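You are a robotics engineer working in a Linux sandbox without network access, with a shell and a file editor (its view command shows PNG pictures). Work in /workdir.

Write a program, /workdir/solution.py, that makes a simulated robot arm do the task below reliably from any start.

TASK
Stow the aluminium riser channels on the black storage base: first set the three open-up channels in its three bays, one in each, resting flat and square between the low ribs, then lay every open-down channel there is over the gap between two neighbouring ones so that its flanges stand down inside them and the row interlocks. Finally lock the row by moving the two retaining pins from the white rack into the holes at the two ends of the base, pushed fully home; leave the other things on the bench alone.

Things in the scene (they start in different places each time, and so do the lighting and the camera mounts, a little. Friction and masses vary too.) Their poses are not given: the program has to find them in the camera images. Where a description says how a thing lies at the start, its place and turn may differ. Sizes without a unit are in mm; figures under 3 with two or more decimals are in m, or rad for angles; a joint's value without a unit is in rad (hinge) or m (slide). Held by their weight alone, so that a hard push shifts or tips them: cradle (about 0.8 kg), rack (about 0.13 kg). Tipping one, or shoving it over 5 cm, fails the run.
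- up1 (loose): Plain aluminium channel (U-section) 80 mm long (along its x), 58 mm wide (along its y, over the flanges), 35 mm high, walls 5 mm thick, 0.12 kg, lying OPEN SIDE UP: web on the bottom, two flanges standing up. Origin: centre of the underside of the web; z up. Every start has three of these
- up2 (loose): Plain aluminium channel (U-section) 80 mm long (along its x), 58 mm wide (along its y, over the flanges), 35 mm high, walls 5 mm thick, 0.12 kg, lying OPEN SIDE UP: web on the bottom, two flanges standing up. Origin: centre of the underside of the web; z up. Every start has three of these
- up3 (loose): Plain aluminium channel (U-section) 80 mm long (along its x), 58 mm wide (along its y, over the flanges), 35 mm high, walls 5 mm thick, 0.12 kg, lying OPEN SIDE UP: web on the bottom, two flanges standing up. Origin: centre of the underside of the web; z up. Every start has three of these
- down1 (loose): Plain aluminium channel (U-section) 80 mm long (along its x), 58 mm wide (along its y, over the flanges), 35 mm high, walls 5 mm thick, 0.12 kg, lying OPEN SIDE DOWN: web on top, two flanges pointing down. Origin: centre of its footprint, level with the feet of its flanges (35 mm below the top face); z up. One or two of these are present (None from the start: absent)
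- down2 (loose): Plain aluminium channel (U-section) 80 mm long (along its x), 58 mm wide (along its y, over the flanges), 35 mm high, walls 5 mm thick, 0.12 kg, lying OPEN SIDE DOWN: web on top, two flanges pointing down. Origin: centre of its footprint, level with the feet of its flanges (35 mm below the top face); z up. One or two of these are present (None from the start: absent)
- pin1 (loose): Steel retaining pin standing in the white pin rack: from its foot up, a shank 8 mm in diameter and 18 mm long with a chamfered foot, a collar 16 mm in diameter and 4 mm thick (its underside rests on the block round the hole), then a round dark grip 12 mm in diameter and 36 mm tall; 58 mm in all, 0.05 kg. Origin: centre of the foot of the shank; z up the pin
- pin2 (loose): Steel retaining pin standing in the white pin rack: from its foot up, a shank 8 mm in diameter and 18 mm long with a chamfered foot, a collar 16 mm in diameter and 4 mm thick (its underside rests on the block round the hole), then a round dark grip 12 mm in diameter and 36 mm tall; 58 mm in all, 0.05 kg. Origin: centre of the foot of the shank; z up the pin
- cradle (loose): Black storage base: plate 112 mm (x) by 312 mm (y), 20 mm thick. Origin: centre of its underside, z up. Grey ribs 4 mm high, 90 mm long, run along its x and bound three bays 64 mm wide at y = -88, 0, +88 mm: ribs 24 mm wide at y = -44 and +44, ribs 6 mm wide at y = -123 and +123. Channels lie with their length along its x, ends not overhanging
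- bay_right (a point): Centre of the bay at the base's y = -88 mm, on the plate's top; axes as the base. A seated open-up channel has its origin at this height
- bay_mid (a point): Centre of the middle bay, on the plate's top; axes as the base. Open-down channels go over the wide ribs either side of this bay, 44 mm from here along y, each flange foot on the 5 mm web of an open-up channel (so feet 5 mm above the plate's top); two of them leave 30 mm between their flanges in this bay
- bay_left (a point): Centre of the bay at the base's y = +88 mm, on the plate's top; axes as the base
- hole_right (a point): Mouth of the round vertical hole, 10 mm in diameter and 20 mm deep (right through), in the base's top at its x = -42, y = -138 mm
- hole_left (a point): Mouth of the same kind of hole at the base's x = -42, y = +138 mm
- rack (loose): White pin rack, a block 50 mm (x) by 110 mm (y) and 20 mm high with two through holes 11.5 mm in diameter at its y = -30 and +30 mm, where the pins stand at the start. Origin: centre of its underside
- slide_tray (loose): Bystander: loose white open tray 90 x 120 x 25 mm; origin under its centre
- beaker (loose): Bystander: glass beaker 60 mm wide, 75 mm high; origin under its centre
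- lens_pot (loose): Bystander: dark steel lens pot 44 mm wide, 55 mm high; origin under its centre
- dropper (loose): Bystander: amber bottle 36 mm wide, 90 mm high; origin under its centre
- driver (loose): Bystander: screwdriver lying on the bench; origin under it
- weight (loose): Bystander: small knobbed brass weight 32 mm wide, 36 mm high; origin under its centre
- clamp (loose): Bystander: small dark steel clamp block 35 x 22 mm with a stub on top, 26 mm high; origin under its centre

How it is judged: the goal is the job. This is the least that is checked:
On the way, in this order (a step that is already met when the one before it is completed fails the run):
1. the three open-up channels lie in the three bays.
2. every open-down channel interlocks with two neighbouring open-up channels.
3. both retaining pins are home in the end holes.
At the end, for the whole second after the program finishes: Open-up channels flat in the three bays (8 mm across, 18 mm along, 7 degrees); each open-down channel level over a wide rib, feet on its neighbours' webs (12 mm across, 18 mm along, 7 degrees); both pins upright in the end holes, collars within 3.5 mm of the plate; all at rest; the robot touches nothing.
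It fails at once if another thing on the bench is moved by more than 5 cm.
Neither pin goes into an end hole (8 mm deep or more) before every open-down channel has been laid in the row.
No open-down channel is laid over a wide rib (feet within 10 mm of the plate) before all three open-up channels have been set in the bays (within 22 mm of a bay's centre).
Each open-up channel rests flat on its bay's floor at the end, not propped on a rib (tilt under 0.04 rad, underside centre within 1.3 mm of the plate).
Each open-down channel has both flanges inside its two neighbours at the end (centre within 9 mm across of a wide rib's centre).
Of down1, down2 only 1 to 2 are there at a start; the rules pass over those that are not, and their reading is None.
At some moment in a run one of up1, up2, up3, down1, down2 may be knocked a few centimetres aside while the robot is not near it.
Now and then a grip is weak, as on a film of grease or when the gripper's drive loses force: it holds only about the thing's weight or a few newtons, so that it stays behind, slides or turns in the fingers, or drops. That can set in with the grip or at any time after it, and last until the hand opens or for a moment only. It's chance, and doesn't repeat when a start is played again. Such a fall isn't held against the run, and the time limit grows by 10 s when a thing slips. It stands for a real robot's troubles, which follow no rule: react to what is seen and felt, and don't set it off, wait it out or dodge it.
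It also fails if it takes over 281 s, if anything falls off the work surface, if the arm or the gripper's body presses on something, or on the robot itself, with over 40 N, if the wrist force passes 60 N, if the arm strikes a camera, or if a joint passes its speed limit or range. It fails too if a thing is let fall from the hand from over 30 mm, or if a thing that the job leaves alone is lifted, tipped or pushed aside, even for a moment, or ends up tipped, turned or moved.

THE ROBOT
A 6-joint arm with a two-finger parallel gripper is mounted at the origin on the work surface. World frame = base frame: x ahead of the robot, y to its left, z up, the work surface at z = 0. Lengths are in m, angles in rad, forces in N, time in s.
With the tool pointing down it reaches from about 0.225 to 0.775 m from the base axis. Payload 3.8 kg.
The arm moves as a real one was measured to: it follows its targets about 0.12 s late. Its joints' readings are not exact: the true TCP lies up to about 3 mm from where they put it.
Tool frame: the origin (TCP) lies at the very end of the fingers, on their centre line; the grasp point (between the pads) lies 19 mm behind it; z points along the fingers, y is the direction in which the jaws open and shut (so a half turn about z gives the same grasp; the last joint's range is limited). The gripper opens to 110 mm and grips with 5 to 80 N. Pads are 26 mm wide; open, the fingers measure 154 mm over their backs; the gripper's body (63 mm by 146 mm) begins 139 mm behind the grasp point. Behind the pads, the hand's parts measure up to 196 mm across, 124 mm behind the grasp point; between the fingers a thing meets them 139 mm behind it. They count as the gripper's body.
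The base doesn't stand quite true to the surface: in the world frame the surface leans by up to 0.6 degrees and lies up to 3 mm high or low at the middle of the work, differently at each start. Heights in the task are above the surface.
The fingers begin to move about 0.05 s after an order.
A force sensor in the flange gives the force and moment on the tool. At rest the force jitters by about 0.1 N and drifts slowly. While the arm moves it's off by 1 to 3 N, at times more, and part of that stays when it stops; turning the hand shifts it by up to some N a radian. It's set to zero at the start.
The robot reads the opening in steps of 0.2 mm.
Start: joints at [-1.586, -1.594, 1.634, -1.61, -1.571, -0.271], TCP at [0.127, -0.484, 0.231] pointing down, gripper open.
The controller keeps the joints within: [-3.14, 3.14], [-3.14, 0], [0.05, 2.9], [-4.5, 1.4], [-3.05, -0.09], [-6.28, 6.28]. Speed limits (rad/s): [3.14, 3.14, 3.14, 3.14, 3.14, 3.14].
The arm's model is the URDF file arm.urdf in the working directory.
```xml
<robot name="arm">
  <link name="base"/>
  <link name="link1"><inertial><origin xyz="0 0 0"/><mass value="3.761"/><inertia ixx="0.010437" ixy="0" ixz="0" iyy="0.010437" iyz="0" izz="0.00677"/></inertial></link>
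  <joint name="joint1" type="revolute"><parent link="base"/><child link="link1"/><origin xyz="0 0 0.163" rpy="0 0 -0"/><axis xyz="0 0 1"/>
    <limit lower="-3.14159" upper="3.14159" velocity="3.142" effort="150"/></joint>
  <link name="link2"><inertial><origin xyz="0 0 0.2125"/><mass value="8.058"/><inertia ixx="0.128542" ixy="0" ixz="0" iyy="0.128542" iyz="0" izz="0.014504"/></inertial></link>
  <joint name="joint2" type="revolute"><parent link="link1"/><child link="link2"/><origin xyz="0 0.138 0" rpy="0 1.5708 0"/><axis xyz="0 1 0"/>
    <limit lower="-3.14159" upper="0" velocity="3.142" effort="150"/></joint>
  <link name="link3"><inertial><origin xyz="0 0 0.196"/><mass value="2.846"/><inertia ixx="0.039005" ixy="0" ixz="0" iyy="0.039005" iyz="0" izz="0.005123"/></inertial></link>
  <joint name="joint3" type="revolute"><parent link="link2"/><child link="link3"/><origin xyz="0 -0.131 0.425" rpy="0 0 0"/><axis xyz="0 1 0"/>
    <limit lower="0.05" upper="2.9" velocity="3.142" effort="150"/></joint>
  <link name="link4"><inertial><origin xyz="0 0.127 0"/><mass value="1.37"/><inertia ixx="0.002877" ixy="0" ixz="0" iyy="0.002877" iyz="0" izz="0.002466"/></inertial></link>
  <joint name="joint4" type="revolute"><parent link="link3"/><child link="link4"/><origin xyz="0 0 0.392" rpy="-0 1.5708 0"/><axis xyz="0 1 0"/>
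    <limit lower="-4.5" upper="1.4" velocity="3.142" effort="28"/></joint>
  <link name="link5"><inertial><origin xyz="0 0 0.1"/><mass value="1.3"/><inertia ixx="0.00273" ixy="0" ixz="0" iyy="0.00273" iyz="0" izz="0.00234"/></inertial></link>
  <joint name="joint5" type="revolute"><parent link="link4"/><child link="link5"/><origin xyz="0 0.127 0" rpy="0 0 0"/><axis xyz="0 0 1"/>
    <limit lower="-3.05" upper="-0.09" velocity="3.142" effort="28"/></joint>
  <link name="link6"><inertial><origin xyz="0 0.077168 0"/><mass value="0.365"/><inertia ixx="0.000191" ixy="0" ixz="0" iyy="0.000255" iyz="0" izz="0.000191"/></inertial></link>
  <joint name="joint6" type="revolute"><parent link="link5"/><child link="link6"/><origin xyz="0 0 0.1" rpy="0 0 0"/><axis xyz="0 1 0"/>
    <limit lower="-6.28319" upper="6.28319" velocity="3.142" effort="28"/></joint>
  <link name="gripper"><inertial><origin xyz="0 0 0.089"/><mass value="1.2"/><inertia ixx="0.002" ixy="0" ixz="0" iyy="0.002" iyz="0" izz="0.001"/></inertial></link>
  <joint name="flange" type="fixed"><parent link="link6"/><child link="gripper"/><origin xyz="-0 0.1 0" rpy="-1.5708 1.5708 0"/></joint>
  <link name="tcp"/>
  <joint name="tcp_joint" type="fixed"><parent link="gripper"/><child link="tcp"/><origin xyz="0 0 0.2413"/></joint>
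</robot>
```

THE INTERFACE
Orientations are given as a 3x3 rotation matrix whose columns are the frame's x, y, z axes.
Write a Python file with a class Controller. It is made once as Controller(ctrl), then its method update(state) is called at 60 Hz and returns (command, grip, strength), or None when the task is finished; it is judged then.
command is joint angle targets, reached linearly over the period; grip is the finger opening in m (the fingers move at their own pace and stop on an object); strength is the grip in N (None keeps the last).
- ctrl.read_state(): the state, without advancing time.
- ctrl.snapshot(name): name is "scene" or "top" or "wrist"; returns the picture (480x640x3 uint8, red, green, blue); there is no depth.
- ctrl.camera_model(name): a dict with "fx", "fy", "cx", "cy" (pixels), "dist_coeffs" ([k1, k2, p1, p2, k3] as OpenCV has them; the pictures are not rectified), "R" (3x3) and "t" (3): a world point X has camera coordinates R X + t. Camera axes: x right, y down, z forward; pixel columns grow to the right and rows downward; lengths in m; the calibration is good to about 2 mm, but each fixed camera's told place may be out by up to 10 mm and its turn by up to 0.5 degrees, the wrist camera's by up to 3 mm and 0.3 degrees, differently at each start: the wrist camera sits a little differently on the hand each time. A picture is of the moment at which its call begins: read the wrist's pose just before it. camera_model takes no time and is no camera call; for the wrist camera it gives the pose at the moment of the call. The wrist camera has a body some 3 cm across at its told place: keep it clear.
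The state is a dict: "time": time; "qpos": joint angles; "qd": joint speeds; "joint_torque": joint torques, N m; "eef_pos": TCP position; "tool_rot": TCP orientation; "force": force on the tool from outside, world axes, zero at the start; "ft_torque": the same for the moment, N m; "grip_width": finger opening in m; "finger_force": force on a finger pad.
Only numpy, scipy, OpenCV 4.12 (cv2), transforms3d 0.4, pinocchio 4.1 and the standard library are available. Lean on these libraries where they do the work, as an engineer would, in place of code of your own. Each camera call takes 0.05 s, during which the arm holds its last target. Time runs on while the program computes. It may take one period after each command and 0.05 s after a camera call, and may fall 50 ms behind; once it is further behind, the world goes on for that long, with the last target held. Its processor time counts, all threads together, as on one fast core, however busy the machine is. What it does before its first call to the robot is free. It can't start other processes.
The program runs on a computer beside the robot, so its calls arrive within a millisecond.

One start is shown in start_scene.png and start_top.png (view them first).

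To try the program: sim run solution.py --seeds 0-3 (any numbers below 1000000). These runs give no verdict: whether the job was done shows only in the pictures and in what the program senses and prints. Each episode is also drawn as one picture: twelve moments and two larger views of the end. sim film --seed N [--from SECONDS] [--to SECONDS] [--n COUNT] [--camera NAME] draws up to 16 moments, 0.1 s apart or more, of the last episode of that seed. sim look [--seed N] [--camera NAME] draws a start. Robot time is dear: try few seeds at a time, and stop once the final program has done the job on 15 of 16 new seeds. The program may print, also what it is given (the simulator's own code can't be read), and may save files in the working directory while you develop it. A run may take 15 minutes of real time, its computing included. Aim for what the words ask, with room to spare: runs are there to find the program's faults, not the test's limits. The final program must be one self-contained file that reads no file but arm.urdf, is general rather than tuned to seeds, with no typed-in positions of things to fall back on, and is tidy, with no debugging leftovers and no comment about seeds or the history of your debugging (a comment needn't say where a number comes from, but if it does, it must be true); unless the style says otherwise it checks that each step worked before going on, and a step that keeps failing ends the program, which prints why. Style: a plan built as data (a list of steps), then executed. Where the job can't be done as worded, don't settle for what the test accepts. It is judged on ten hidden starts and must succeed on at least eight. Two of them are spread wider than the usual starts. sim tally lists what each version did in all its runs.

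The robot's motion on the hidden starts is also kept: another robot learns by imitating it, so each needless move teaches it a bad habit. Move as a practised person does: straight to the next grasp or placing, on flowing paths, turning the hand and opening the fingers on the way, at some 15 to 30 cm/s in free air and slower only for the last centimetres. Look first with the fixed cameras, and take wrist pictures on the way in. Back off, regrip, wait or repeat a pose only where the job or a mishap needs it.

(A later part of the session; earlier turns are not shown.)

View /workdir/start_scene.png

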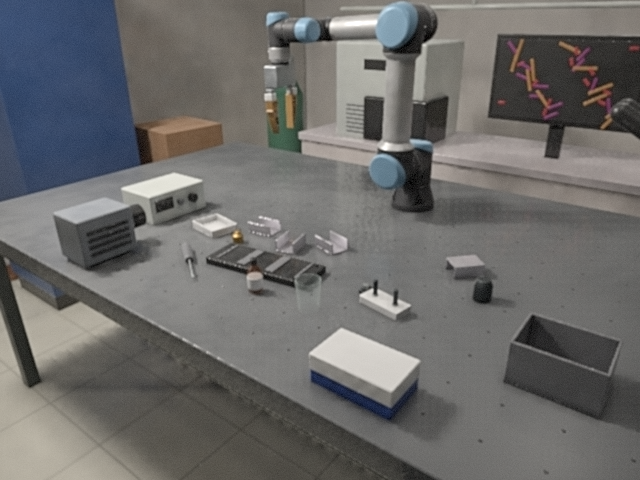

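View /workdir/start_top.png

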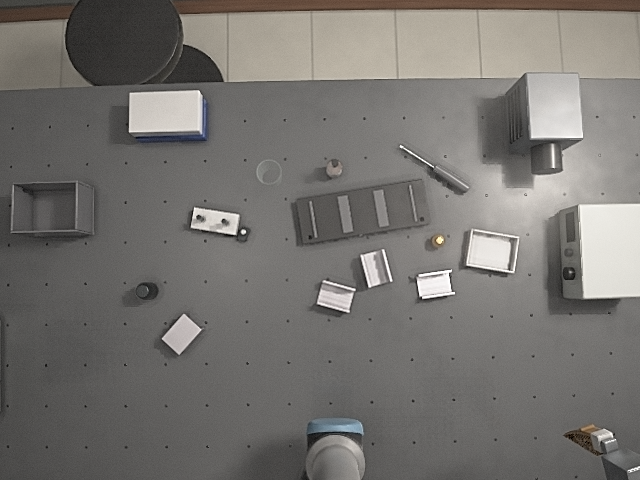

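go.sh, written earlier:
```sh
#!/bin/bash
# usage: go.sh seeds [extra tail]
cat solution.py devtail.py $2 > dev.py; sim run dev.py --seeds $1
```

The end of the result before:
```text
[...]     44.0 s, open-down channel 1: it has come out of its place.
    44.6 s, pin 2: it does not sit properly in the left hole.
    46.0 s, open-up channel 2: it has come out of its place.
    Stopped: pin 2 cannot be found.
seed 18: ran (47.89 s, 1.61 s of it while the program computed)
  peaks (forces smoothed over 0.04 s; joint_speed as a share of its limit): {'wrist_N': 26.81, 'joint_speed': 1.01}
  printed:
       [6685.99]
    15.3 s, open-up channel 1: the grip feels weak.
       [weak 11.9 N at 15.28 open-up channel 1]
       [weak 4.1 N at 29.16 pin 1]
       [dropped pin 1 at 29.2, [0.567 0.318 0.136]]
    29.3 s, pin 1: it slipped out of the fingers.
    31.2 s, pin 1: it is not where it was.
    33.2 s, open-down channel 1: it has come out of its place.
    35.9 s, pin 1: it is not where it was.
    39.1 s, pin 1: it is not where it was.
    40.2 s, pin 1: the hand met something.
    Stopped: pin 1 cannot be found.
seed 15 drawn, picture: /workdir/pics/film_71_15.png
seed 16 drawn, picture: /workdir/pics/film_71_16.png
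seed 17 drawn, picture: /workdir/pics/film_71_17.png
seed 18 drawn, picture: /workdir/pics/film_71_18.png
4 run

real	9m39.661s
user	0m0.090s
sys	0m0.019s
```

```bash
cd /workdir && wc -l solution.py && sed -n 1,700p solution.py
```

```bash
cd /workdir && cat go.sh devtail.py dropp.py dropc.py an.py sh.py pl.py ends.py ed.py; sim tally
```

```text
1358 solution.py
"""Stow the riser channels on the storage base and lock the row with the two pins.

The top camera finds everything once, and a plan (a list of Steps) is made from that.
Each step fetches one thing and stows it. Wrist pictures taken on the way in refine the
poses, by fitting the things' edges; one on the way out checks the result.
Lengths are in metres, except in the shapes' drawings, which are in millimetres.
"""
import itertools
from dataclasses import dataclass

import cv2
import numpy as np
import pinocchio
from numpy.linalg import inv, norm
from scipy.spatial.transform import Rotation

cv2.setNumThreads(1)

MM = 1e-3
PERIOD = 1 / 60
TRIES = 10                 # with one thing, before the program gives up

CRUISE = 0.27              # m/s in free air
TURN_RATE = 1.4            # rad/s
JOINT_RATE = 2.4           # rad/s
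CREEP = 0.02               # m/s when feeling for a contact
MIN_RADIUS = 0.24          # of the hand's path about the robot's base
HIGH = 0.105               # travel height that clears everything on the bench
LOW = 0.075                # travel height that clears the row, the pins and the lens pot

PICTURE_AGE = 0.006        # s, to the middle of a wrist picture's exposure

TOUCH = 3.5                # N that count as a contact
PRESS = 8.0                # N that push a pin home
BUMP = 16.0                # N of sudden force that count as a collision


# ---------------------------------------------------------------- poses

def pose(position=(0, 0, 0), yaw=0.0, pitch=0.0, roll=0.0):
    T = np.eye(4)
    T[:3, :3] = pinocchio.rpy.rpyToMatrix(float(roll), float(pitch), float(yaw))
    T[:3, 3] = position
    return T


def apply(T, points):
    return np.asarray(points) @ T[:3, :3].T + T[:3, 3]


def yaw_of(T):
    return np.arctan2(T[1, 0], T[0, 0])


def tilt_of(T):
    return np.arccos(np.clip(T[2, 2], -1, 1))


def apart(A, B):
    """Horizontal distance between two poses."""
    return norm(A[:2, 3] - B[:2, 3])


def wrap(angle, period=2 * np.pi):
    return (angle + period / 2) % period - period / 2


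HALF_TURN = pose(yaw=np.pi)
DOWNWARD = pose(roll=np.pi)


# ---------------------------------------------------------------- shapes

def loop(corners):
    return list(zip(corners, corners[1:] + corners[:1]))


def rectangle(x, y0, y1, z):
    return loop([(-x, y0, z), (x, y0, z), (x, y1, z), (-x, y1, z)])


def circle(x, y, z, radius, sides):
    angles = np.linspace(0, 2 * np.pi, sides, endpoint=False)
    return loop([(x + radius * np.cos(a), y + radius * np.sin(a), z) for a in angles])


def reverse(edges):
    return [(b, a) for a, b in edges]


def both_ends(edges):
    """The edges and their copies half a turn about z."""
    return edges + [tuple((-x, -y, z) for x, y, z in edge) for edge in edges]


class Shape:
    """A body of boxes, and points along its edges.

    A `lit` edge is brighter on its left than on its right; of a `plain` one that is unknown.
    """

    def __init__(self, lit, plain=(), boxes=(), spacing=3.5, most=16):
        points, tangents, is_lit = [], [], []
        for k, (a, b) in enumerate(np.array([*lit, *plain], float)):
            count = int(np.clip(round(norm(b - a) / spacing), 1, most))
            points += [a + (b - a) * (i + 0.5) / count for i in range(count)]
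            tangents += [(b - a) / norm(b - a)] * count
            is_lit += [k < len(lit)] * count
        self.points = np.array(points) * MM
        self.tangents = np.array(tangents)
        self.lit = np.array(is_lit)
        self.boxes = np.array(boxes, float).reshape(-1, 2, 3) * MM

    def hides(self, eye, points, margin=-0.2 * MM):
        """Which of the points lie behind the body, seen from the eye."""
        slope = 1 / (eye - points + 1e-12)
        a = (self.boxes[:, None, 0] - margin - points) * slope
        b = (self.boxes[:, None, 1] + margin - points) * slope
        enter, leave = np.minimum(a, b).max(2), np.maximum(a, b).min(2)
        return ((enter < leave) & (leave > 0)).any(0)

    def outline(self, eye):
        """The edge points that the eye sees: places, tangents, and whether they are lit."""
        seen = ~self.hides(eye, self.points)
        return self.points[seen], self.tangents[seen], self.lit[seen]


class Plate(Shape):
    """A dark slab. Where a side face is seen, its outline runs along the foot of that face."""

    def outline(self, eye):
        outward = np.cross((0, 0, 1), self.tangents)
        on_rim = (np.abs(self.points[:, :2]) > self.boxes[0, 1, :2] - MM).any(1)
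        points = self.points.copy()
        points[on_rim & (((eye - points) * outward).sum(1) > 0), 2] = 0
        return points, self.tangents, self.lit


class Pin(Shape):
    """A retaining pin, as parts (radius, from z, to z, contrast).

    A part is darker than its surroundings (-1), brighter (+1), or may be either (0).
    """

    def __init__(self, *parts):
        super().__init__([], [((x, y, 0), (x, y, 58)) for x in (-6, 6) for y in (-6, 6)],
                         [((-8, -8, 18), (8, 8, 22)), ((-6, -6, 0), (6, 6, 58))])
        self.parts = parts

    def outline(self, eye):
        up = np.array([0.0, 0.0, 1.0])
        sight = eye - (0, 0, 0.03)
        sight /= norm(sight)
        angles = np.linspace(0, 2 * np.pi, 28, endpoint=False)
        radial = np.c_[np.cos(angles), np.sin(angles), 0 * angles]
        around = np.cross(up, radial)
        facing = (radial @ sight > 0)[:, None]
        side = np.cross(up, sight)
        side /= norm(side) + 1e-9
        # Each run of points: places, tangents, and the direction to the brighter side.
        runs = [(6 * radial + 22 * up, around, (radial - up) * (self.parts[-2][3] >= 0))]
        for radius, z0, z1, contrast in self.parts:
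            axis = np.outer(np.arange(z0 + 1, z1, 2.0), up)
            runs += [(axis + radius * out, 0 * axis + up, 0 * axis - contrast * out)
                     for out in (side, -side)]
            for z, cap in ((z0, -up), (z1, up)):
                if not any(r > radius and low <= z <= high for r, low, high, _ in self.parts):
                    out = np.where(facing, cap, radial) * (facing != (cap @ sight > 0))
                    runs.append((radius * radial + z * up, around, -contrast * out))
        points, tangents, bright = (np.vstack(column) for column in zip(*runs))
        rays = points[:, None] + np.r_[1:8, 8:60:4][:, None] * sight
        seen = np.ones(len(points), bool)
        for radius, z0, z1, _ in self.parts:
            seen &= ~((norm(rays[..., :2], axis=2) < radius - 0.1)
                      & (rays[..., 2] > z0) & (rays[..., 2] < z1)).any(1)
        left = (np.cross(sight, tangents) * bright).sum(1)
        tangents = tangents * np.where(left < 0, -1, 1)[:, None]
        return points[seen] * MM, tangents[seen], bright.any(1)[seen]


FLANGE_FACES = (-29, -24, 24, 29)
OPEN_UP = Shape(
    both_ends([((40, 29, 35), (-40, 29, 35)), ((40, -24, 5), (40, 24, 5)),
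               ((40, 24, 35), (40, 29, 35)), ((40, -29, 35), (40, -24, 35))]),
    both_ends([((40, 24, 35), (-40, 24, 35)), ((40, 29, 0), (-40, 29, 0)),
               ((40, -29, 0), (40, 29, 0))] + [((40, y, 5), (40, y, 35)) for y in FLANGE_FACES]),
    [((-40, -29, 0), (40, 29, 5)), ((-40, -29, 0), (40, -24, 35)), ((-40, 24, 0), (40, 29, 35))])
OPEN_DOWN = Shape(
    rectangle(40, -29, 29, 35),
    both_ends([((40, 29, 0), (-40, 29, 0)), ((40, -24, 30), (40, 24, 30))]
              + [((40, y, 0), (40, y, 30)) for y in FLANGE_FACES]),
    [((-40, -29, 30), (40, 29, 35)), ((-40, -29, 0), (40, -24, 35)), ((-40, 24, 0), (40, 29, 35))])
# In the row, an open-down channel's sides hardly stand out from the webs below them.
INTERLOCKED = Shape(both_ends([((40, -29, 35), (40, 29, 35))]), both_ends([((40, 29, 35), (-40, 29, 35))]))
RIBS = ((-126, -120), (-56, -32), (32, 56), (120, 126))
BASE = Plate(
    reverse(rectangle(56, -156, 156, 20) + circle(-42, -138, 20, 5, 14) + circle(-42, 138, 20, 5, 14))
    + [edge for y0, y1 in RIBS for edge in rectangle(45, y0, y1, 24)],
    boxes=[((-56, -156, 0), (56, 156, 20))], spacing=1.7, most=14)
HOLE = Shape(reverse(circle(0, 0, 0, 5, 32)))
RACK = Shape(rectangle(25, -55, 55, 20), boxes=[((-25, -55, 0), (25, 55, 20))])
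TRAY = Shape(rectangle(45, -60, 60, 25), boxes=[((-45, -60, 0), (45, 60, 25))])
PIN = Pin((4, 0, 18, 0), (8, 18, 22, 0), (5.9, 22, 57.7, -1))
PIN_IN_BASE = Pin((8, 18, 22, 1), (6, 22, 57.5, 0))
PIN_IN_RACK = Pin((7.5, 18, 22, -1), (5.4, 22, 57, -1))         # against white it looks slimmer

# The open fingers' outline as the wrist camera sees it, in the tool frame.
FINGER_OUTLINE = [((13, 55.2, -115), (13, 55.2, -2)), ((12, 55.2, 0), (-12, 55.2, 0)),
                  ((-13, 57.3, -4), (-13, 70.4, -30)), ((-13, 70.4, -30), (-13, 82.4, -60))]
FINGERS = Shape(FINGER_OUTLINE + reverse([tuple((x, -y, z) for x, y, z in edge)
                                          for edge in FINGER_OUTLINE]), spacing=2, most=60)
FINGER_DEPTHS = np.array([0, 30, 60, 120]) * MM         # behind the tip
FINGER_THICKNESS = np.array([1, 16, 28, 40]) * MM       # at those depths
TIP_CLEARANCE = 0.8 * MM                                # over the bench, for a lying pin
PAD = 13 * MM                                           # half a pad's width

# Where things are stowed, in the base's frame, and where the pins stand in the rack's.
BAYS = {"right bay": pose((0, -0.088, 0.02)), "middle bay": pose((0, 0, 0.02)),
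        "left bay": pose((0, 0.088, 0.02))}
GAPS = {"right gap": pose((0, -0.044, 0.025)), "left gap": pose((0, 0.044, 0.025))}
HOLES = {"right hole": pose((-0.042, -0.138, 0.002)), "left hole": pose((-0.042, 0.138, 0.002))}
RACK_HOLES = (pose((0, -0.03, 0.002)), pose((0, 0.03, 0.002)))
SHANK = 0.018
PIN_LYING = pose((-0.032, 0, 0.0092), 0, np.pi / 2 + 0.056)     # on its collar and its top end
# Where else a pin is tried when it misses its hole, along and across the pads.
PECKS = np.array([(2, 0), (-2, 0), (0, 2), (0, -2), (4, 0), (-4, 0), (-2.5, -2), (-2.5, 2), (2.5, 2),
                  (2.5, -2), (6, 0), (-6, 0), (0, 4), (0, -4)]) * MM


# ---------------------------------------------------------------- vision

# How far a fit is expected to move a pose along, then about, the body's own axes.
LEVEL = (0.02, 0.02, 0, 0, 0, 0.2)
SCALED = (0.02, 0.02, 0.01, 0, 0, 0.2)
RESTING = (0.01, 0.01, 0.004, 0.005, 0.005, 0.1)
FREE = (0.01, 0.01, 0.01, 0.2, 0.2, 0.2)
SHIFTED = (0.004, 0.004, 0, 0, 0, 0)
SEATED = (0.005, 0.002, 0.002, 0.03, 0.02, 0.05)
LYING = (0.001, 0.01, 0.01, 0.2, 0.01, 0)
IN_FINGERS = (0.01, 0, 0.01, 0, 0.2, 0)


class View:
    """A rectified picture, with its camera, in which shapes are searched for and fitted."""

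    def __init__(self, image, model):
        self.K = np.array([[model["fx"], 0, model["cx"]], [0, model["fy"], model["cy"]], [0, 0, 1]])
        self.rgb = cv2.undistort(image, self.K, np.asarray(model["dist_coeffs"], float))
        self.grey = cv2.cvtColor(self.rgb, cv2.COLOR_RGB2GRAY).astype(np.float32)
        self.clear = np.ones(self.grey.shape, np.float32)       # 0 where the picture is of no use
        cv2.rectangle(self.clear, (0, 0), self.grey.shape[::-1], 0, 8)
        self.unclaimed = np.ones_like(self.clear)               # 0 on the edges of known things
        self.T = np.eye(4)
        self.T[:3, :3], self.T[:3, 3] = model["R"], model["t"]
        self.tool = None

    @property
    def eye(self):
        return inv(self.T)[:3, 3]

    def project(self, points):
        rays = apply(self.T, points) @ self.K.T
        return rays[..., :2] / rays[..., 2:]

    def at_height(self, T, z):
        """The pose moved along its line of sight to the height z."""
        return pose((T[:3, 3] - self.eye) * (z - T[2, 3]) / (T[2, 3] - self.eye[2])) @ T

    def sample(self, pixels, image=None):
        pixels = np.asarray(pixels, np.float32)
        values = cv2.remap(self.grey if image is None else image,
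                           pixels.reshape(len(pixels), -1, 2), None, cv2.INTER_LINEAR)
        return values.reshape(pixels.shape[:-1])

    def blank(self, corners):
        """Leave out what lies behind the convex body with these corners."""
        hull = cv2.convexHull(np.rint(self.project(corners)).astype(np.int32))
        cv2.fillConvexPoly(self.clear, hull, 0)
        cv2.polylines(self.clear, [hull], True, 0, 5)

    def from_above(self, image, corner, size, cell, z):
        """The image redrawn on the level plane at z: columns along x, rows along y."""
        plane = np.array([[cell, 0, corner[0]], [0, cell, corner[1]], [0, 0, z], [0, 0, 1]])
        return cv2.warpPerspective(image, self.K @ self.T[:3] @ plane, size,
                                   flags=cv2.INTER_LINEAR | cv2.WARP_INVERSE_MAP)

    def search(self, shape, guesses, reach, cell, count=4):
        """Slide the guessed poses, all at one place, up to `reach` in x and y.

        Returns the best (score, pose) pairs, by how many lit edges meet a fitting gradient.
        """
        eye, centre, bins = self.eye, guesses[0][:2, 3], 24
        outlines = []
        for T in guesses:
            points, tangents, lit = shape.outline(apply(inv(T), eye))
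            outlines.append(apply(T, [points[lit], points[lit] + MM * tangents[lit]]))
        z = np.mean([outline[0, :, 2].mean() for outline in outlines])
        outlines = [(eye + (o - eye) * (z - eye[2]) / (o[..., 2:] - eye[2]))[..., :2] - centre
                    for o in outlines]
        steps = int(reach / cell)
        border = int(max(np.abs(o).max() for o in outlines) / cell) + 2
        span, half = 2 * steps + 1, steps + border
        grey, clear = (self.from_above(image, centre - half * cell, (2 * half + 1,) * 2, cell, z)
                       for image in (self.grey, self.clear * self.unclaimed))
        grey = cv2.GaussianBlur(grey, (0, 0), 0.7)
        gx, gy = cv2.Sobel(grey, -1, 1, 0, scale=1 / 8), cv2.Sobel(grey, -1, 0, 1, scale=1 / 8)
        slope = np.hypot(gx, gy) + 1e-3
        gx, gy, strength = gx / slope, gy / slope, clear * slope / (slope + 4)
        responses = []
        for angle in np.linspace(0, 2 * np.pi, bins, endpoint=False, dtype=np.float32):
            agreement = np.maximum(gy * np.cos(angle) - gx * np.sin(angle), 0)
            responses.append(strength * np.square(np.square(np.square(agreement))))
        scores = np.zeros((len(guesses), span, span), np.float32)
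        for score, (points, ahead) in zip(scores, outlines):
            cells = np.rint(points / cell).astype(int) + border
            heading = np.arctan2(*(ahead - points).T[::-1]) / (2 * np.pi)
            for (i, j), b in zip(cells.tolist(), np.rint(heading * bins).astype(int).tolist()):
                score += responses[b][j:j + span, i:i + span]
            score /= len(points)
        best = scores.max(0)
        rows, columns = np.nonzero(best >= cv2.dilate(best, np.ones((9, 9))))
        order = np.argsort(-best[rows, columns])[:count]
        return [(best[j, i], pose(((i - steps) * cell, (j - steps) * cell, 0))
< truncated lines 325-387 >
..., 1] > 0.5, tangents[:, 1] < -0.5, abs(tangents[:, 0]) > 0.5)]
        return min((self.nearest_edges(pixels[g], normals[g], lit[g], 2)[1].mean()
                    for g, least in zip(groups, (5, 5, 12)) if g.sum() >= least), default=1.0)

    def discount(self, shape, T):
        """Mark the edges of a thing that is accounted for, so that no other is fitted to them."""
        _, pixels, normals, _, _, _ = self.in_sight(shape, T, ())
        along = normals[:, ::-1] * (-5, 5)
        lines = np.rint(np.stack([pixels - along, pixels + along], 1)).astype(np.int32)
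        cv2.polylines(self.unclaimed, list(lines), False, 0, 3)

    def nearest_edges(self, pixels, normals, lit, reach):
        """Offset along each normal to the likeliest edge, and how much to trust it."""
        steps = np.arange(-reach - 1, reach + 1.01, 0.5)
        lines = pixels[:, None] + steps[:, None] * normals[:, None]
        along = (normals[:, ::-1] * (-1, 1))[:, None]
        profile = sum(self.sample(lines + k * along) for k in (-1.2, 0, 1.2)) / 3
        slope = profile[:, 2:] - profile[:, :-2]
        slope = np.where(lit[:, None], np.maximum(slope, 0), np.abs(slope))
        before, peak, after, steps = slope[:, :-2], slope[:, 1:-1], slope[:, 2:], steps[2:-2]
        merit = ((peak >= before) & (peak > after)) * peak / (peak + 10)
        merit = merit * np.exp(-0.5 * (steps / (0.7 * reach)) ** 2)
        pick = np.arange(len(pixels)), merit.argmax(1)
        before, peak, after, any_edge = before[pick], peak[pick], after[pick], merit[pick] > 0
        offsets = steps[pick[1]] + (before - after) / np.minimum(4 * (before - 2 * peak + after), -1e-6)
        weights = any_edge * peak ** 2 / (peak ** 2 + 25) * np.where(lit, 1, 0.3)
        return offsets * any_edge, weights * self.sample(pixels, self.unclaimed)

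    def roughness(self, T):
        """How uneven the place is where an open-down channel at T would show its plain top."""
        grid = np.mgrid[-35:36:2.5, -24:25:2, 35:36].reshape(3, -1).T * MM
        grey = self.sample(self.project(apply(T, grid)))
        return grey.std() / (grey.mean() + 1)


def best_of(fits):
    return max(fits, key=lambda fit: fit[1], default=(None, 0.0))


def box(T, low, high):
    """The corners of a box given in the frame T."""
    return apply(T, list(itertools.product(*zip(low, high))))


def turned(T, degrees):
    """The pose T turned about the vertical by each of the angles."""
    return [pose(T[:3, 3], np.radians(a)) @ pose(-T[:3, 3]) @ T for a in degrees]


# ---------------------------------------------------------------- the bench and the plan

class Mishap(Exception):
    """Something went wrong that another try may put right."""


class GiveUp(Exception):
    """The job cannot be finished."""


@dataclass(eq=False)
class Thing:
    name: str
    shape: Shape
    pose: np.ndarray
    close_seen: bool = False    # the wrist camera has measured it
    fallen: bool = False        # it may lie at any height and tilt
    lost: bool = False          # it is only somewhere near `pose`
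    slot: np.ndarray = None     # once stowed: its pose in the base's frame
    tries: int = 0


@dataclass
class Step:
    thing: Thing
    place: str
    slot: np.ndarray            # in the base's frame; None to set the thing aside


def covers(thing, points, margin):
    """Which of the points lie over or under the thing."""
    local, boxes = apply(inv(thing.pose), points)[..., :2], thing.shape.boxes[..., :2]
    return ((local > boxes.min((0, 1)) - margin) & (local < boxes.max((0, 1)) + margin)).all(-1)


class Bench:
    """What is where. It is first read from a picture of the top camera."""

    def __init__(self, view):
        self.base = self.find_one(view, "base", BASE, 3, 0.45)
        self.rack = self.find_one(view, "rack", RACK, 6, 0.7)
        if self.base is None or self.rack is None:
            raise GiveUp("the top camera does not show the base and the rack")
        tray = self.find_one(view, "tray", TRAY, 6, 0.7)
        self.fixtures = [self.base, self.rack] + ([tray] if tray else [])
        self.channels = self.find_channels(view)
        self.pins = [Thing(f"pin {k + 1}", PIN, self.rack.pose @ hole)
                     for k, hole in enumerate(RACK_HOLES)]
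        self.clutter = self.find_clutter(view)
        self.top_base = self.base.pose
        self.floor_points = {}      # by thing: where it was seen to stand on the bench
        self.to_top = None          # takes the base's pose to where the top camera sees it
        self.vacated = []           # poses on the bench from which a channel was taken
        self.holes = {}             # by place: the pose of a pin that is home there

    @property
    def things(self):
        return self.fixtures + self.channels + self.pins

    @staticmethod
    def sweep(view, shape, degrees, count):
        """Search the arm's whole reach, tile by tile."""
        found = []
        for x, y in itertools.product((0.31, 0.63), (-0.48, -0.16, 0.16, 0.48)):
            guesses = turned(pose((x, y, 0)), range(0, 180, degrees))
            found += view.search(shape, guesses, 0.165, 0.003, count)
        return sorted((f for f in found if 0.2 < norm(f[1][:2, 3]) < 0.86), key=lambda f: -f[0])

    def find_one(self, view, name, shape, degrees, least):
        fits = [view.fit(shape, end, SCALED, (3, 2, 2))
                for _, T in self.sweep(view, shape, degrees, 2)[:4] for end in (T, T @ HALF_TURN)]
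        T, quality = best_of(fits)
        return Thing(name, shape, view.at_height(T, 0.0)) if quality > least else None

    def find_channels(self, view):
        candidates = self.sweep(view, OPEN_UP, 6, 6) + self.sweep(view, OPEN_DOWN, 6, 6)
        found = []
        for score, T in sorted(candidates, key=lambda f: -f[0]):
            if (score < 0.5 or len(found) == 5 or any(apart(T, up) < 0.05 for _, up, _ in found)
                    or any(covers(thing, T[:3, 3], 0.015) for thing in self.fixtures)):
                continue
            up, as_up = view.fit(OPEN_UP, T, LEVEL, (3, 2, 2))
            down, as_down = view.fit(OPEN_DOWN, T, LEVEL, (3, 2, 2))
            if score + max(as_up, as_down) > 1.28:
                found.append((view.roughness(down) + 0.3 * (as_up - as_down), up, down))
        if len(found) < 4:
            raise GiveUp(f"the top camera shows only {len(found)} channels")
        found.sort(key=lambda f: -f[0])
        return ([Thing(f"open-up channel {k + 1}", OPEN_UP, f[1]) for k, f in enumerate(found[:3])]
                + [Thing(f"open-down channel {k + 1}", OPEN_DOWN, f[2]) for k, f in enumerate(found[3:])])

    def find_clutter(self, view):
        """Points on the bystanders: whatever else is bright, coloured or very dark."""
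        corner, cell, z = np.array([0.1, -0.65]), 0.003, 0.03
        rgb = view.from_above(view.rgb, corner, (250, 434), cell, z)
        grey = cv2.cvtColor(rgb, cv2.COLOR_RGB2GRAY)
        ratio = grey / (cv2.medianBlur(grey, 41) + 1.0)
        dark = cv2.morphologyEx((ratio < 0.5).astype(np.uint8), cv2.MORPH_OPEN, np.ones((4, 4)))
        odd = ((ratio > 1.2) | (np.ptp(rgb, axis=2) > 35) | (dark > 0)).astype(np.uint8)
        _, labels, stats, _ = cv2.connectedComponentsWithStats(odd)
        rows, columns = np.nonzero(odd & (stats[labels, cv2.CC_STAT_AREA] > 6))
        points = np.c_[corner + np.c_[columns, rows] * cell, np.full(len(rows), z)]
        return points[~np.any([covers(thing, points, 0.016) for thing in self.things], 0)]

    def seen_close(self, thing, T):
        """Take a pose from the wrist camera, and with it correct what only the top camera saw."""
        any_yet = any(other.close_seen for other in self.things)
        if not thing.close_seen and apart(T, thing.pose) < (0.012 if any_yet else 0.025):
            shift = T[:3, 3] - thing.pose[:3, 3]
            self.clutter = self.clutter + shift
            for other in self.things:
                if not other.close_seen:
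                    other.pose = pose(shift) @ other.pose
        thing.pose, thing.close_seen, thing.lost = T, True, False
        if thing is self.base:
            if self.to_top is None:
                self.to_top = self.top_base @ inv(T)
            self.floor_points[thing] = apply(T, [(0, -0.1, 0), (0, 0, 0), (0, 0.1, 0)])
            for other in self.things:
                if other.slot is not None:
                    other.pose = T @ other.slot
        elif thing in self.channels and not thing.fallen:
            self.floor_points[thing] = T[:3, 3]

    def floor(self, T):
        """Height of the bench under a pose: a plane, leaning little, through what stood on it."""
        points = np.vstack([np.empty((0, 3)), *self.floor_points.values()])
        A = np.c_[np.ones(len(points)), points[:, :2] - T[:2, 3]]
        return np.linalg.solve(A.T @ A + np.diag([0.01, 0.02, 0.02]), A.T @ points[:, 2])[0]

    def on_floor(self, T, height=0.0):
        """The pose raised or lowered to a height above the bench."""
        return pose((0, 0, self.floor(T) + height - T[2, 3])) @ T

    def on_base(self, thing):
        return thing.pose[2, 3] > self.floor(thing.pose) + 0.01

    def row(self, but=None):
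        """(shape, pose) of what is on the base."""
        return [(t.shape, t.pose) for t in self.channels + self.pins
                if t is not but and (t.slot is not None or self.on_base(t))]

    def looks(self, thing):
        """The shape and the slack with which a channel is fitted where it now lies."""
        if thing.shape is OPEN_DOWN and tilt_of(thing.pose) < 0.1:
            _, y, z = apply(inv(self.base.pose), thing.pose[:3, 3])
            if any(abs(y - gap[1, 3]) < 0.008 and abs(z - gap[2, 3]) < 0.006 for gap in GAPS.values()):
                return INTERLOCKED, SEATED
        return thing.shape, FREE if thing.fallen else RESTING

    def free_place(self, thing):
        """The nearest place on the bench that a channel has left and nothing has come to since."""
        others = [other for other in self.channels + self.pins if other is not thing]
        return min(self.vacated, key=lambda T: apart(T, thing.pose)
                   + any(apart(T, other.pose) < 0.1 for other in others))

    def obstacles(self, thing):
        """Points on what stands near a thing, and on the bench under it."""
        grid = np.mgrid[-60:61:6, -60:61:6, 0:1].reshape(3, -1).T * MM
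        points = np.vstack([apply(t.pose, t.shape.points) for t in self.things if t is not thing]
                           + [self.clutter, self.clutter + (0, 0, 0.02),
                              grid + self.on_floor(thing.pose)[:3, 3]])
        return points[norm(points[:, :2] - thing.pose[:2, 3], axis=1) < 0.1]

    def travel_height(self, start, end):
        """Height above which a load is safe between two places: high if a bystander is near."""
        path = np.linspace(start[:2], end[:2], 20)
        near = (norm(self.clutter[:, None, :2] - path, axis=2) < 0.07).any()
        return self.base.pose[2, 3] + (HIGH if near else LOW)


def sits(T, wanted, play):
    """Whether a channel at T lies level at the wanted pose, its corners within `play` across."""
    off = inv(wanted) @ T
    return (abs(off[0, 3]) < 0.007 and abs(off[1, 3]) + 0.04 * abs(off[1, 0]) < play
            and abs(off[2, 3]) < 0.005 and tilt_of(off) < 0.05)


def make_plan(bench, start):
    """Bays first, then gaps, then pins; within each stage, the order with the shortest way."""
    def length(steps):
        stops = [start] + [T[:2, 3] for s in plan + steps
                           for T in (s.thing.pose, bench.base.pose @ s.slot)]
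        return norm(np.diff(stops, axis=0), axis=1).sum()

    plan = []
    for shape, places in ((OPEN_UP, BAYS), (OPEN_DOWN, GAPS), (PIN, HOLES)):
        things = [thing for thing in bench.things if thing.shape is shape]
        plan += min(([Step(thing, place, places[place]) for thing, place in zip(order, chosen)]
                     for order in itertools.permutations(things)
                     for chosen in itertools.permutations(places, len(things))), key=length)
    return plan


# ---------------------------------------------------------------- the arm

HEIGHT = np.array([0, 0, 1, 0, 0, 0], bool)     # of the coordinates x, y, z, yaw, pitch, roll
ACROSS = ~HEIGHT


@dataclass
class Stroke:
    """A straight move whose speed rises and falls smoothly. Strokes that overlap add up."""
    start: float
    duration: float
    ramp: float
    change: np.ndarray

    def left(self, now):
        def ramped(t):
            t = np.clip(t, 0, None)
            rising = min(t, self.ramp)
            return t - rising / 2 - self.ramp / (2 * np.pi) * np.sin(np.pi * rising / self.ramp)

        t, cruise = now - self.start, self.duration - self.ramp
        return self.change * (1 - (ramped(t) - ramped(t - cruise)) / cruise)


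class Arm:
    """Turns strokes of the hand into joint targets, and takes wrist pictures."""

    def __init__(self, ctrl):
        self.model = pinocchio.buildModelFromUrdf("arm.urdf")
        self.data = self.model.createData()
        self.tcp = self.model.getFrameId("tcp")
        self.ctrl = ctrl
        self.state = ctrl.read_state()
        self.q = np.array(self.state["qpos"])
        self.goal = np.r_[self.state["eef_pos"], yaw_of(self.state["tool_rot"]), 0, 0]
        self.strokes, self.clock = [], 0.0
        self.opening, self.strength = self.state["grip_width"], 30.0
        self.usual_force = np.zeros(3)
        self.mount_error = np.eye(4)

    def sense(self, state):
        self.state = state
        self.usual_force += 0.04 * (state["force"] - self.usual_force)

    @property
    def tool(self):
        T = pose(self.state["eef_pos"])
        T[:3, :3] = self.state["tool_rot"]
        return T

    def left(self, ahead=0.0):
        """What remains of the strokes under way."""
        return sum((s.left(self.clock + ahead) for s in self.strokes), np.zeros(6))

    def coordinates(self, tool):
        roll, pitch, yaw = pinocchio.rpy.matrixToRpy((tool @ DOWNWARD)[:3, :3])
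        return np.r_[tool[:3, 3], self.goal[3] + wrap(yaw - self.goal[3]), pitch, roll]

    def turn_cost(self, tool):
        """The turn that this pose takes; prohibitive if the last joint would run out of range."""
        x, y, _, yaw, _, _ = self.coordinates(tool)
        last_joint = np.arctan2(y, x) - yaw + np.pi
        return abs(yaw - self.goal[3]) + 10 * (abs(last_joint) > 5)

    def glide(self, to, axes, speed, ramp):
        """Start a stroke that brings the chosen coordinates to `to`; returns when it will end."""
        change = (to - self.goal) * axes
        at_speed = max(norm(change[:3]) / speed, norm(change[3:]) / TURN_RATE)
        ramp = np.clip(np.sqrt(2 * at_speed * ramp), 0.1, ramp)
        duration = ramp + max(at_speed, ramp)
        self.strokes.append(Stroke(self.clock, duration, ramp, change))
        self.goal = self.goal + change
```

```text
#!/bin/bash
# usage: go.sh seeds [extra tail]
cat solution.py devtail.py $2 > dev.py; sim run dev.py --seeds $1

# ======== development wrapper
import pickle as _pk, time as _tm, sys as _sys, traceback as _tb, os as _os
_dir='/workdir/data/r%.2f'%_tm.time(); _os.makedirs(_dir); _F=open(_dir+'/log','wb'); print('   [%s]'%_dir[-7:])
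def _put(k,v): _pk.dump((k,v),_F); _F.flush()
_names={id(v):k for k,v in list(globals().items()) if isinstance(v,Shape)}
_now=[0.];_n=[0];_V=[]
_vi=View.__init__
def _init(s,im,m):
    _vi(s,im,m); s.id=_n[0]; _n[0]+=1; np.save(_dir+'/%d.npy'%s.id,im); s.rec=dict(m=m,t=_now[0]); _V.append(s)
View.__init__=_init
def _flush():
    while _V:
        v=_V.pop(0); _put('pics',dict(v.rec,T=v.T,tool=v.tool,clear=np.packbits(v.clear>0)))
_vf=View.fit
def _fit(s,shape,T,*a,**k):
    r=_vf(s,shape,T,*a,**k); _put('fits',(s.id,_names.get(id(shape)),_sys._getframe(1).f_code.co_qualname.replace('Job.','').replace('.<locals>',''),T,r[0],r[1])); return r
View.fit=_fit
_vs=View.support
def _sup(s,shape,T,b):
    r=_vs(s,shape,T,b); _put('sup',(s.id,_names.get(id(shape)),s.tool is None,T,r)); return r
View.support=_sup
_si=sits
def sits(T,w,play):
    r=_si(T,w,play); _put('sits',(_n[0]-1,play,inv(w)@T,r)); return r
_fd=Job.feel_down
def _feel(s,z,f,fl):
    yield from _fd(s,z,f,fl); _put('out',(_now[0],'feel z-floor=%.1f'%((s.arm.goal[2]-f)*1e3)))
Job.feel_down=_feel
_ex=Job.execute
def _exe(s,step):
    _put('out',(_now[0],'STEP %s -> %s'%(step.thing.name,step.place))); yield from _ex(s,step)
Job.execute=_exe
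_C=Controller
class Controller(_C):
    def __init__(s,c):
        _C.__init__(s,c); s.j=s.job.gi_frame.f_locals['self']; s.c=c
    def update(s,st):
        _now[0]=st['time']
        try: r=_C.update(s,st)
        except Exception: print(_tb.format_exc()); r=None
        _flush()
        if r is not None:
            r=fault(s,st,r)
            _put('log',(st,s.arm.goal-s.arm.left(),r[1],s.j.load.name if s.j.load else '',r[0]))
            ff=st['finger_force']
            if s.j.load and ff<.6*s.j.grasp.strength and not getattr(s,'w',0): print('   [weak %.1f N at %.2f %s]'%(ff,st['time'],s.j.load.name))
            s.w=s.j.load and ff<.6*s.j.grasp.strength
        else:
            _put('end',[s.c.snapshot(n) for n in ('top','wrist')])
            if s.j.bench: _put('things',[(t.name,t.pose) for t in s.j.bench.things])
        return r
def fault(s,st,r): return r
WHO='pin'
_rng=np.random.default_rng(int(_tm.time()*1e3)%2**31); _drop={}
def fault(s,st,r):
    ld=s.j.load
    if ld is not None and WHO in ld.name:
        d=_drop.setdefault(ld.name,dict(t=st['time']+_rng.uniform(.45,1.7),done=False))
        if not d['done'] and st['time']>d['t']:
            if st['time']>d['t']+.1: d['done']=True; print('   [dropped %s at %.1f, %s]'%(ld.name,st['time'],np.round(st['eef_pos'],3)))
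            return r[0],s.j.grasp.width+.004,r[2]
    return r
WHO='channel'
_rng=np.random.default_rng(int(_tm.time()*1e3)%2**31); _drop={}
def fault(s,st,r):
    ld=s.j.load
    if ld is not None and WHO in ld.name:
        d=_drop.setdefault(ld.name,dict(t=st['time']+_rng.uniform(.45,1.7),done=False))
        if not d['done'] and st['time']>d['t']:
            if st['time']>d['t']+.1: d['done']=True; print('   [dropped %s at %.1f, %s]'%(ld.name,st['time'],np.round(st['eef_pos'],3)))
            return r[0],s.j.grasp.width+.004,r[2]
    return r
import solution as S
from solution import *
import pickle,glob,sys
np.set_printoptions(precision=1,suppress=True,linewidth=170)
import collections
def runs(n): return [d[-7:] for d in sorted(glob.glob('data/r*/'.rstrip('/')))if not d.endswith('pkl')][-n:]
def load(f):
    d=[x for x in glob.glob('data/r*%s'%f)][0];L=collections.defaultdict(list);L['dir']=d
    with open(d+'/log','rb') as h:
        while True:
            try: k,v=pickle.load(h)
            except Exception: break
            L[k].append(v)
    return L
def view(L,i):
    p=L['pics'][i];v=View(np.load(L['dir']+'/%d.npy'%i),p['m']);v.T=p['T'];v.tool=p['tool'];v.clear=np.unpackbits(p['clear']).reshape(480,640).astype(np.float32);return v
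def over(v,shape,T,half=None,k=1,extra=()):
    im=cv2.resize(v.rgb,None,fx=k,fy=k,interpolation=cv2.INTER_CUBIC)
    for shape,T in [(shape,T)]+list(extra):
      p,_,l=shape.outline(apply(inv(T),v.eye));U=v.project(apply(T,p));ok=v.sample(U,v.clear)>.5
      for u,a,o in zip(U,l,ok): cv2.circle(im,tuple(np.rint((u+.5)*k-.5).astype(int).tolist()),1 if k>1.5 else 0,((0,255,0) if a else (255,0,0)) if o else (0,0,255),-1)
    if half: im=cv2.getRectSubPix(im,(2*half*k,2*half*k),tuple((U.mean(0)*k).tolist()))
    return im[:,:,::-1]
def grid(ims,n,f):
    ims=list(ims)+[ims[0]*0]*(-len(ims)%n);cv2.imwrite(f,np.vstack([np.hstack(ims[i:i+n]) for i in range(0,len(ims),n)]))
def dump(L,t0=0,t1=999):
    ev=[(L['pics'][i]['t'],'pic%d %s %s %s yaw %.2f tilt %s d=%s q=%.2f'%(i,n,c,B[:3,3]*1e3,np.degrees(yaw_of(B)),np.degrees(B[:2,2]),(inv(A)@B)[:3,3]*1e3,q)) for i,n,c,A,B,q in L['fits'] if 1<i<len(L['pics'])]+L['out']
    for t,s in sorted(ev,key=lambda e:e[0]):
        if t0<=t<=t1: print('%.1f'%t,s)
if __name__=='__main__': dump(load(sys.argv[1]),*map(float,sys.argv[2:]))
from an import *
# sh.py run:t0:t1 ... : wrist pictures with the best fit of each
ims=[]
for a in sys.argv[1:]:
    f,t0,t1=a.split(':');L=load(f)
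    for i,p in enumerate(L['pics']):
        if float(t0)<=p['t']<=float(t1):
            F=[x for x in L['fits'] if x[0]==i and x[1]!='BASE'];v=view(L,i)
            if F:
                _,n,c,A,B,q=max(F,key=lambda x:x[5]);im=over(v,getattr(S,n),B).copy()
                cv2.putText(im,'%s %.1f #%d %s q%.2f z%.0f tilt%.0f'%(f,p['t'],i,c,q,B[2,3]*1e3,np.degrees(tilt_of(B))),(5,20),0,.6,(0,255,255),2)
            else: im=v.rgb[:,:,::-1]
            ims.append(im[:420])
grid(ims[:15],3,'m0.png')
from an import *
from plot import plot
L=load(sys.argv[1]);log=L['log']
g=lambda k:np.array([l[0][k] for l in log]);t=g('time');P=g('eef_pos');C=np.array([l[1] for l in log])
v=np.r_[0,np.linalg.norm(np.diff(P,axis=0),axis=1)/np.diff(t)]
Z=[('speed',v),('z',np.c_[P[:,2],C[:,2]]),('xy',P[:,:2]),('ang',C[:,3:]),('F',np.clip(g('force'),-25,25)),('grip',np.c_[g('grip_width'),[l[2] for l in log]]),('ff',g('finger_force'))]
k=(t>float(sys.argv[2]))&(t<float(sys.argv[3]));plot(t[k],[(n,y[k]) for n,y in Z],'m1.png',H=170)
from an import *
# ends.py N : end pictures (top crop round the base + wrist) of the last N runs
ims=[]
for f in runs(int(sys.argv[1])):
    L=load(f)
    if not L['end']: continue
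    L['end']=L['end'][0];L['things']=L['things'][0];v=view(L,1);u=v.project(L['things'][0][1][:3,3])
    a=cv2.resize(cv2.getRectSubPix(L['end'][0],(200,150),tuple(u.tolist())),(480,360),interpolation=cv2.INTER_CUBIC)
    b=cv2.resize(L['end'][1],(480,360),interpolation=cv2.INTER_AREA)
    ims.append(cv2.putText(np.hstack([a,b])[:,:,::-1].copy(),f,(5,25),0,.8,(0,255,255),2))
grid(ims,2,'m0.png')
s=open('solution.py').read()
def rep(a,b):
    global s
    assert s.count(a)==1,(s.count(a),a)
    s=s.replace(a,b)
def between(a,b,new):
    global s
    i=s.index(a);j=s.index(b,i);s=s[:i]+new+s[j:]
def save(): open('solution.py','w').write(s)
version 1, probe.py: 2 runs, on seeds 0-1; peak wrist force 0 N, highest fall 0 mm, largest shift of a thing to be left alone 0 mm
version 2, probe.py: 40 runs, on seeds 0-39; peak wrist force 0 N, highest fall 0 mm, largest shift of a thing to be left alone 0 mm
version 3, probe.py: 1 runs, on seeds 1; peak wrist force 51 N, highest fall 19 mm, largest shift of a thing to be left alone 0 mm
version 4, dev.py: 4 runs, on seeds 0-3; peak wrist force 10 N, highest fall 0 mm, largest shift of a thing to be left alone 0 mm
version 5, dev.py: 4 runs, on seeds 0-3; peak wrist force 14 N, highest fall 0 mm, largest shift of a thing to be left alone 0 mm
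version 6, dev.py: 4 runs, on seeds 4-7; peak wrist force 27 N, highest fall 79 mm, largest shift of a thing to be left alone 3 mm
version 7, dev.py: 8 runs, on seeds 7-14; peak wrist force 60 N, highest fall 4 mm, largest shift of a thing to be left alone 0 mm
version 8, dev.py: 4 runs, on seeds 7,10-11,14; peak wrist force 20 N, highest fall 0 mm, largest shift of a thing to be left alone 0 mm
version 9, dev.py: 4 runs, on seeds 15-18; peak wrist force 27 N, highest fall 77 mm, largest shift of a thing to be left alone 0 mm
The program as it stands hasn't run.
```

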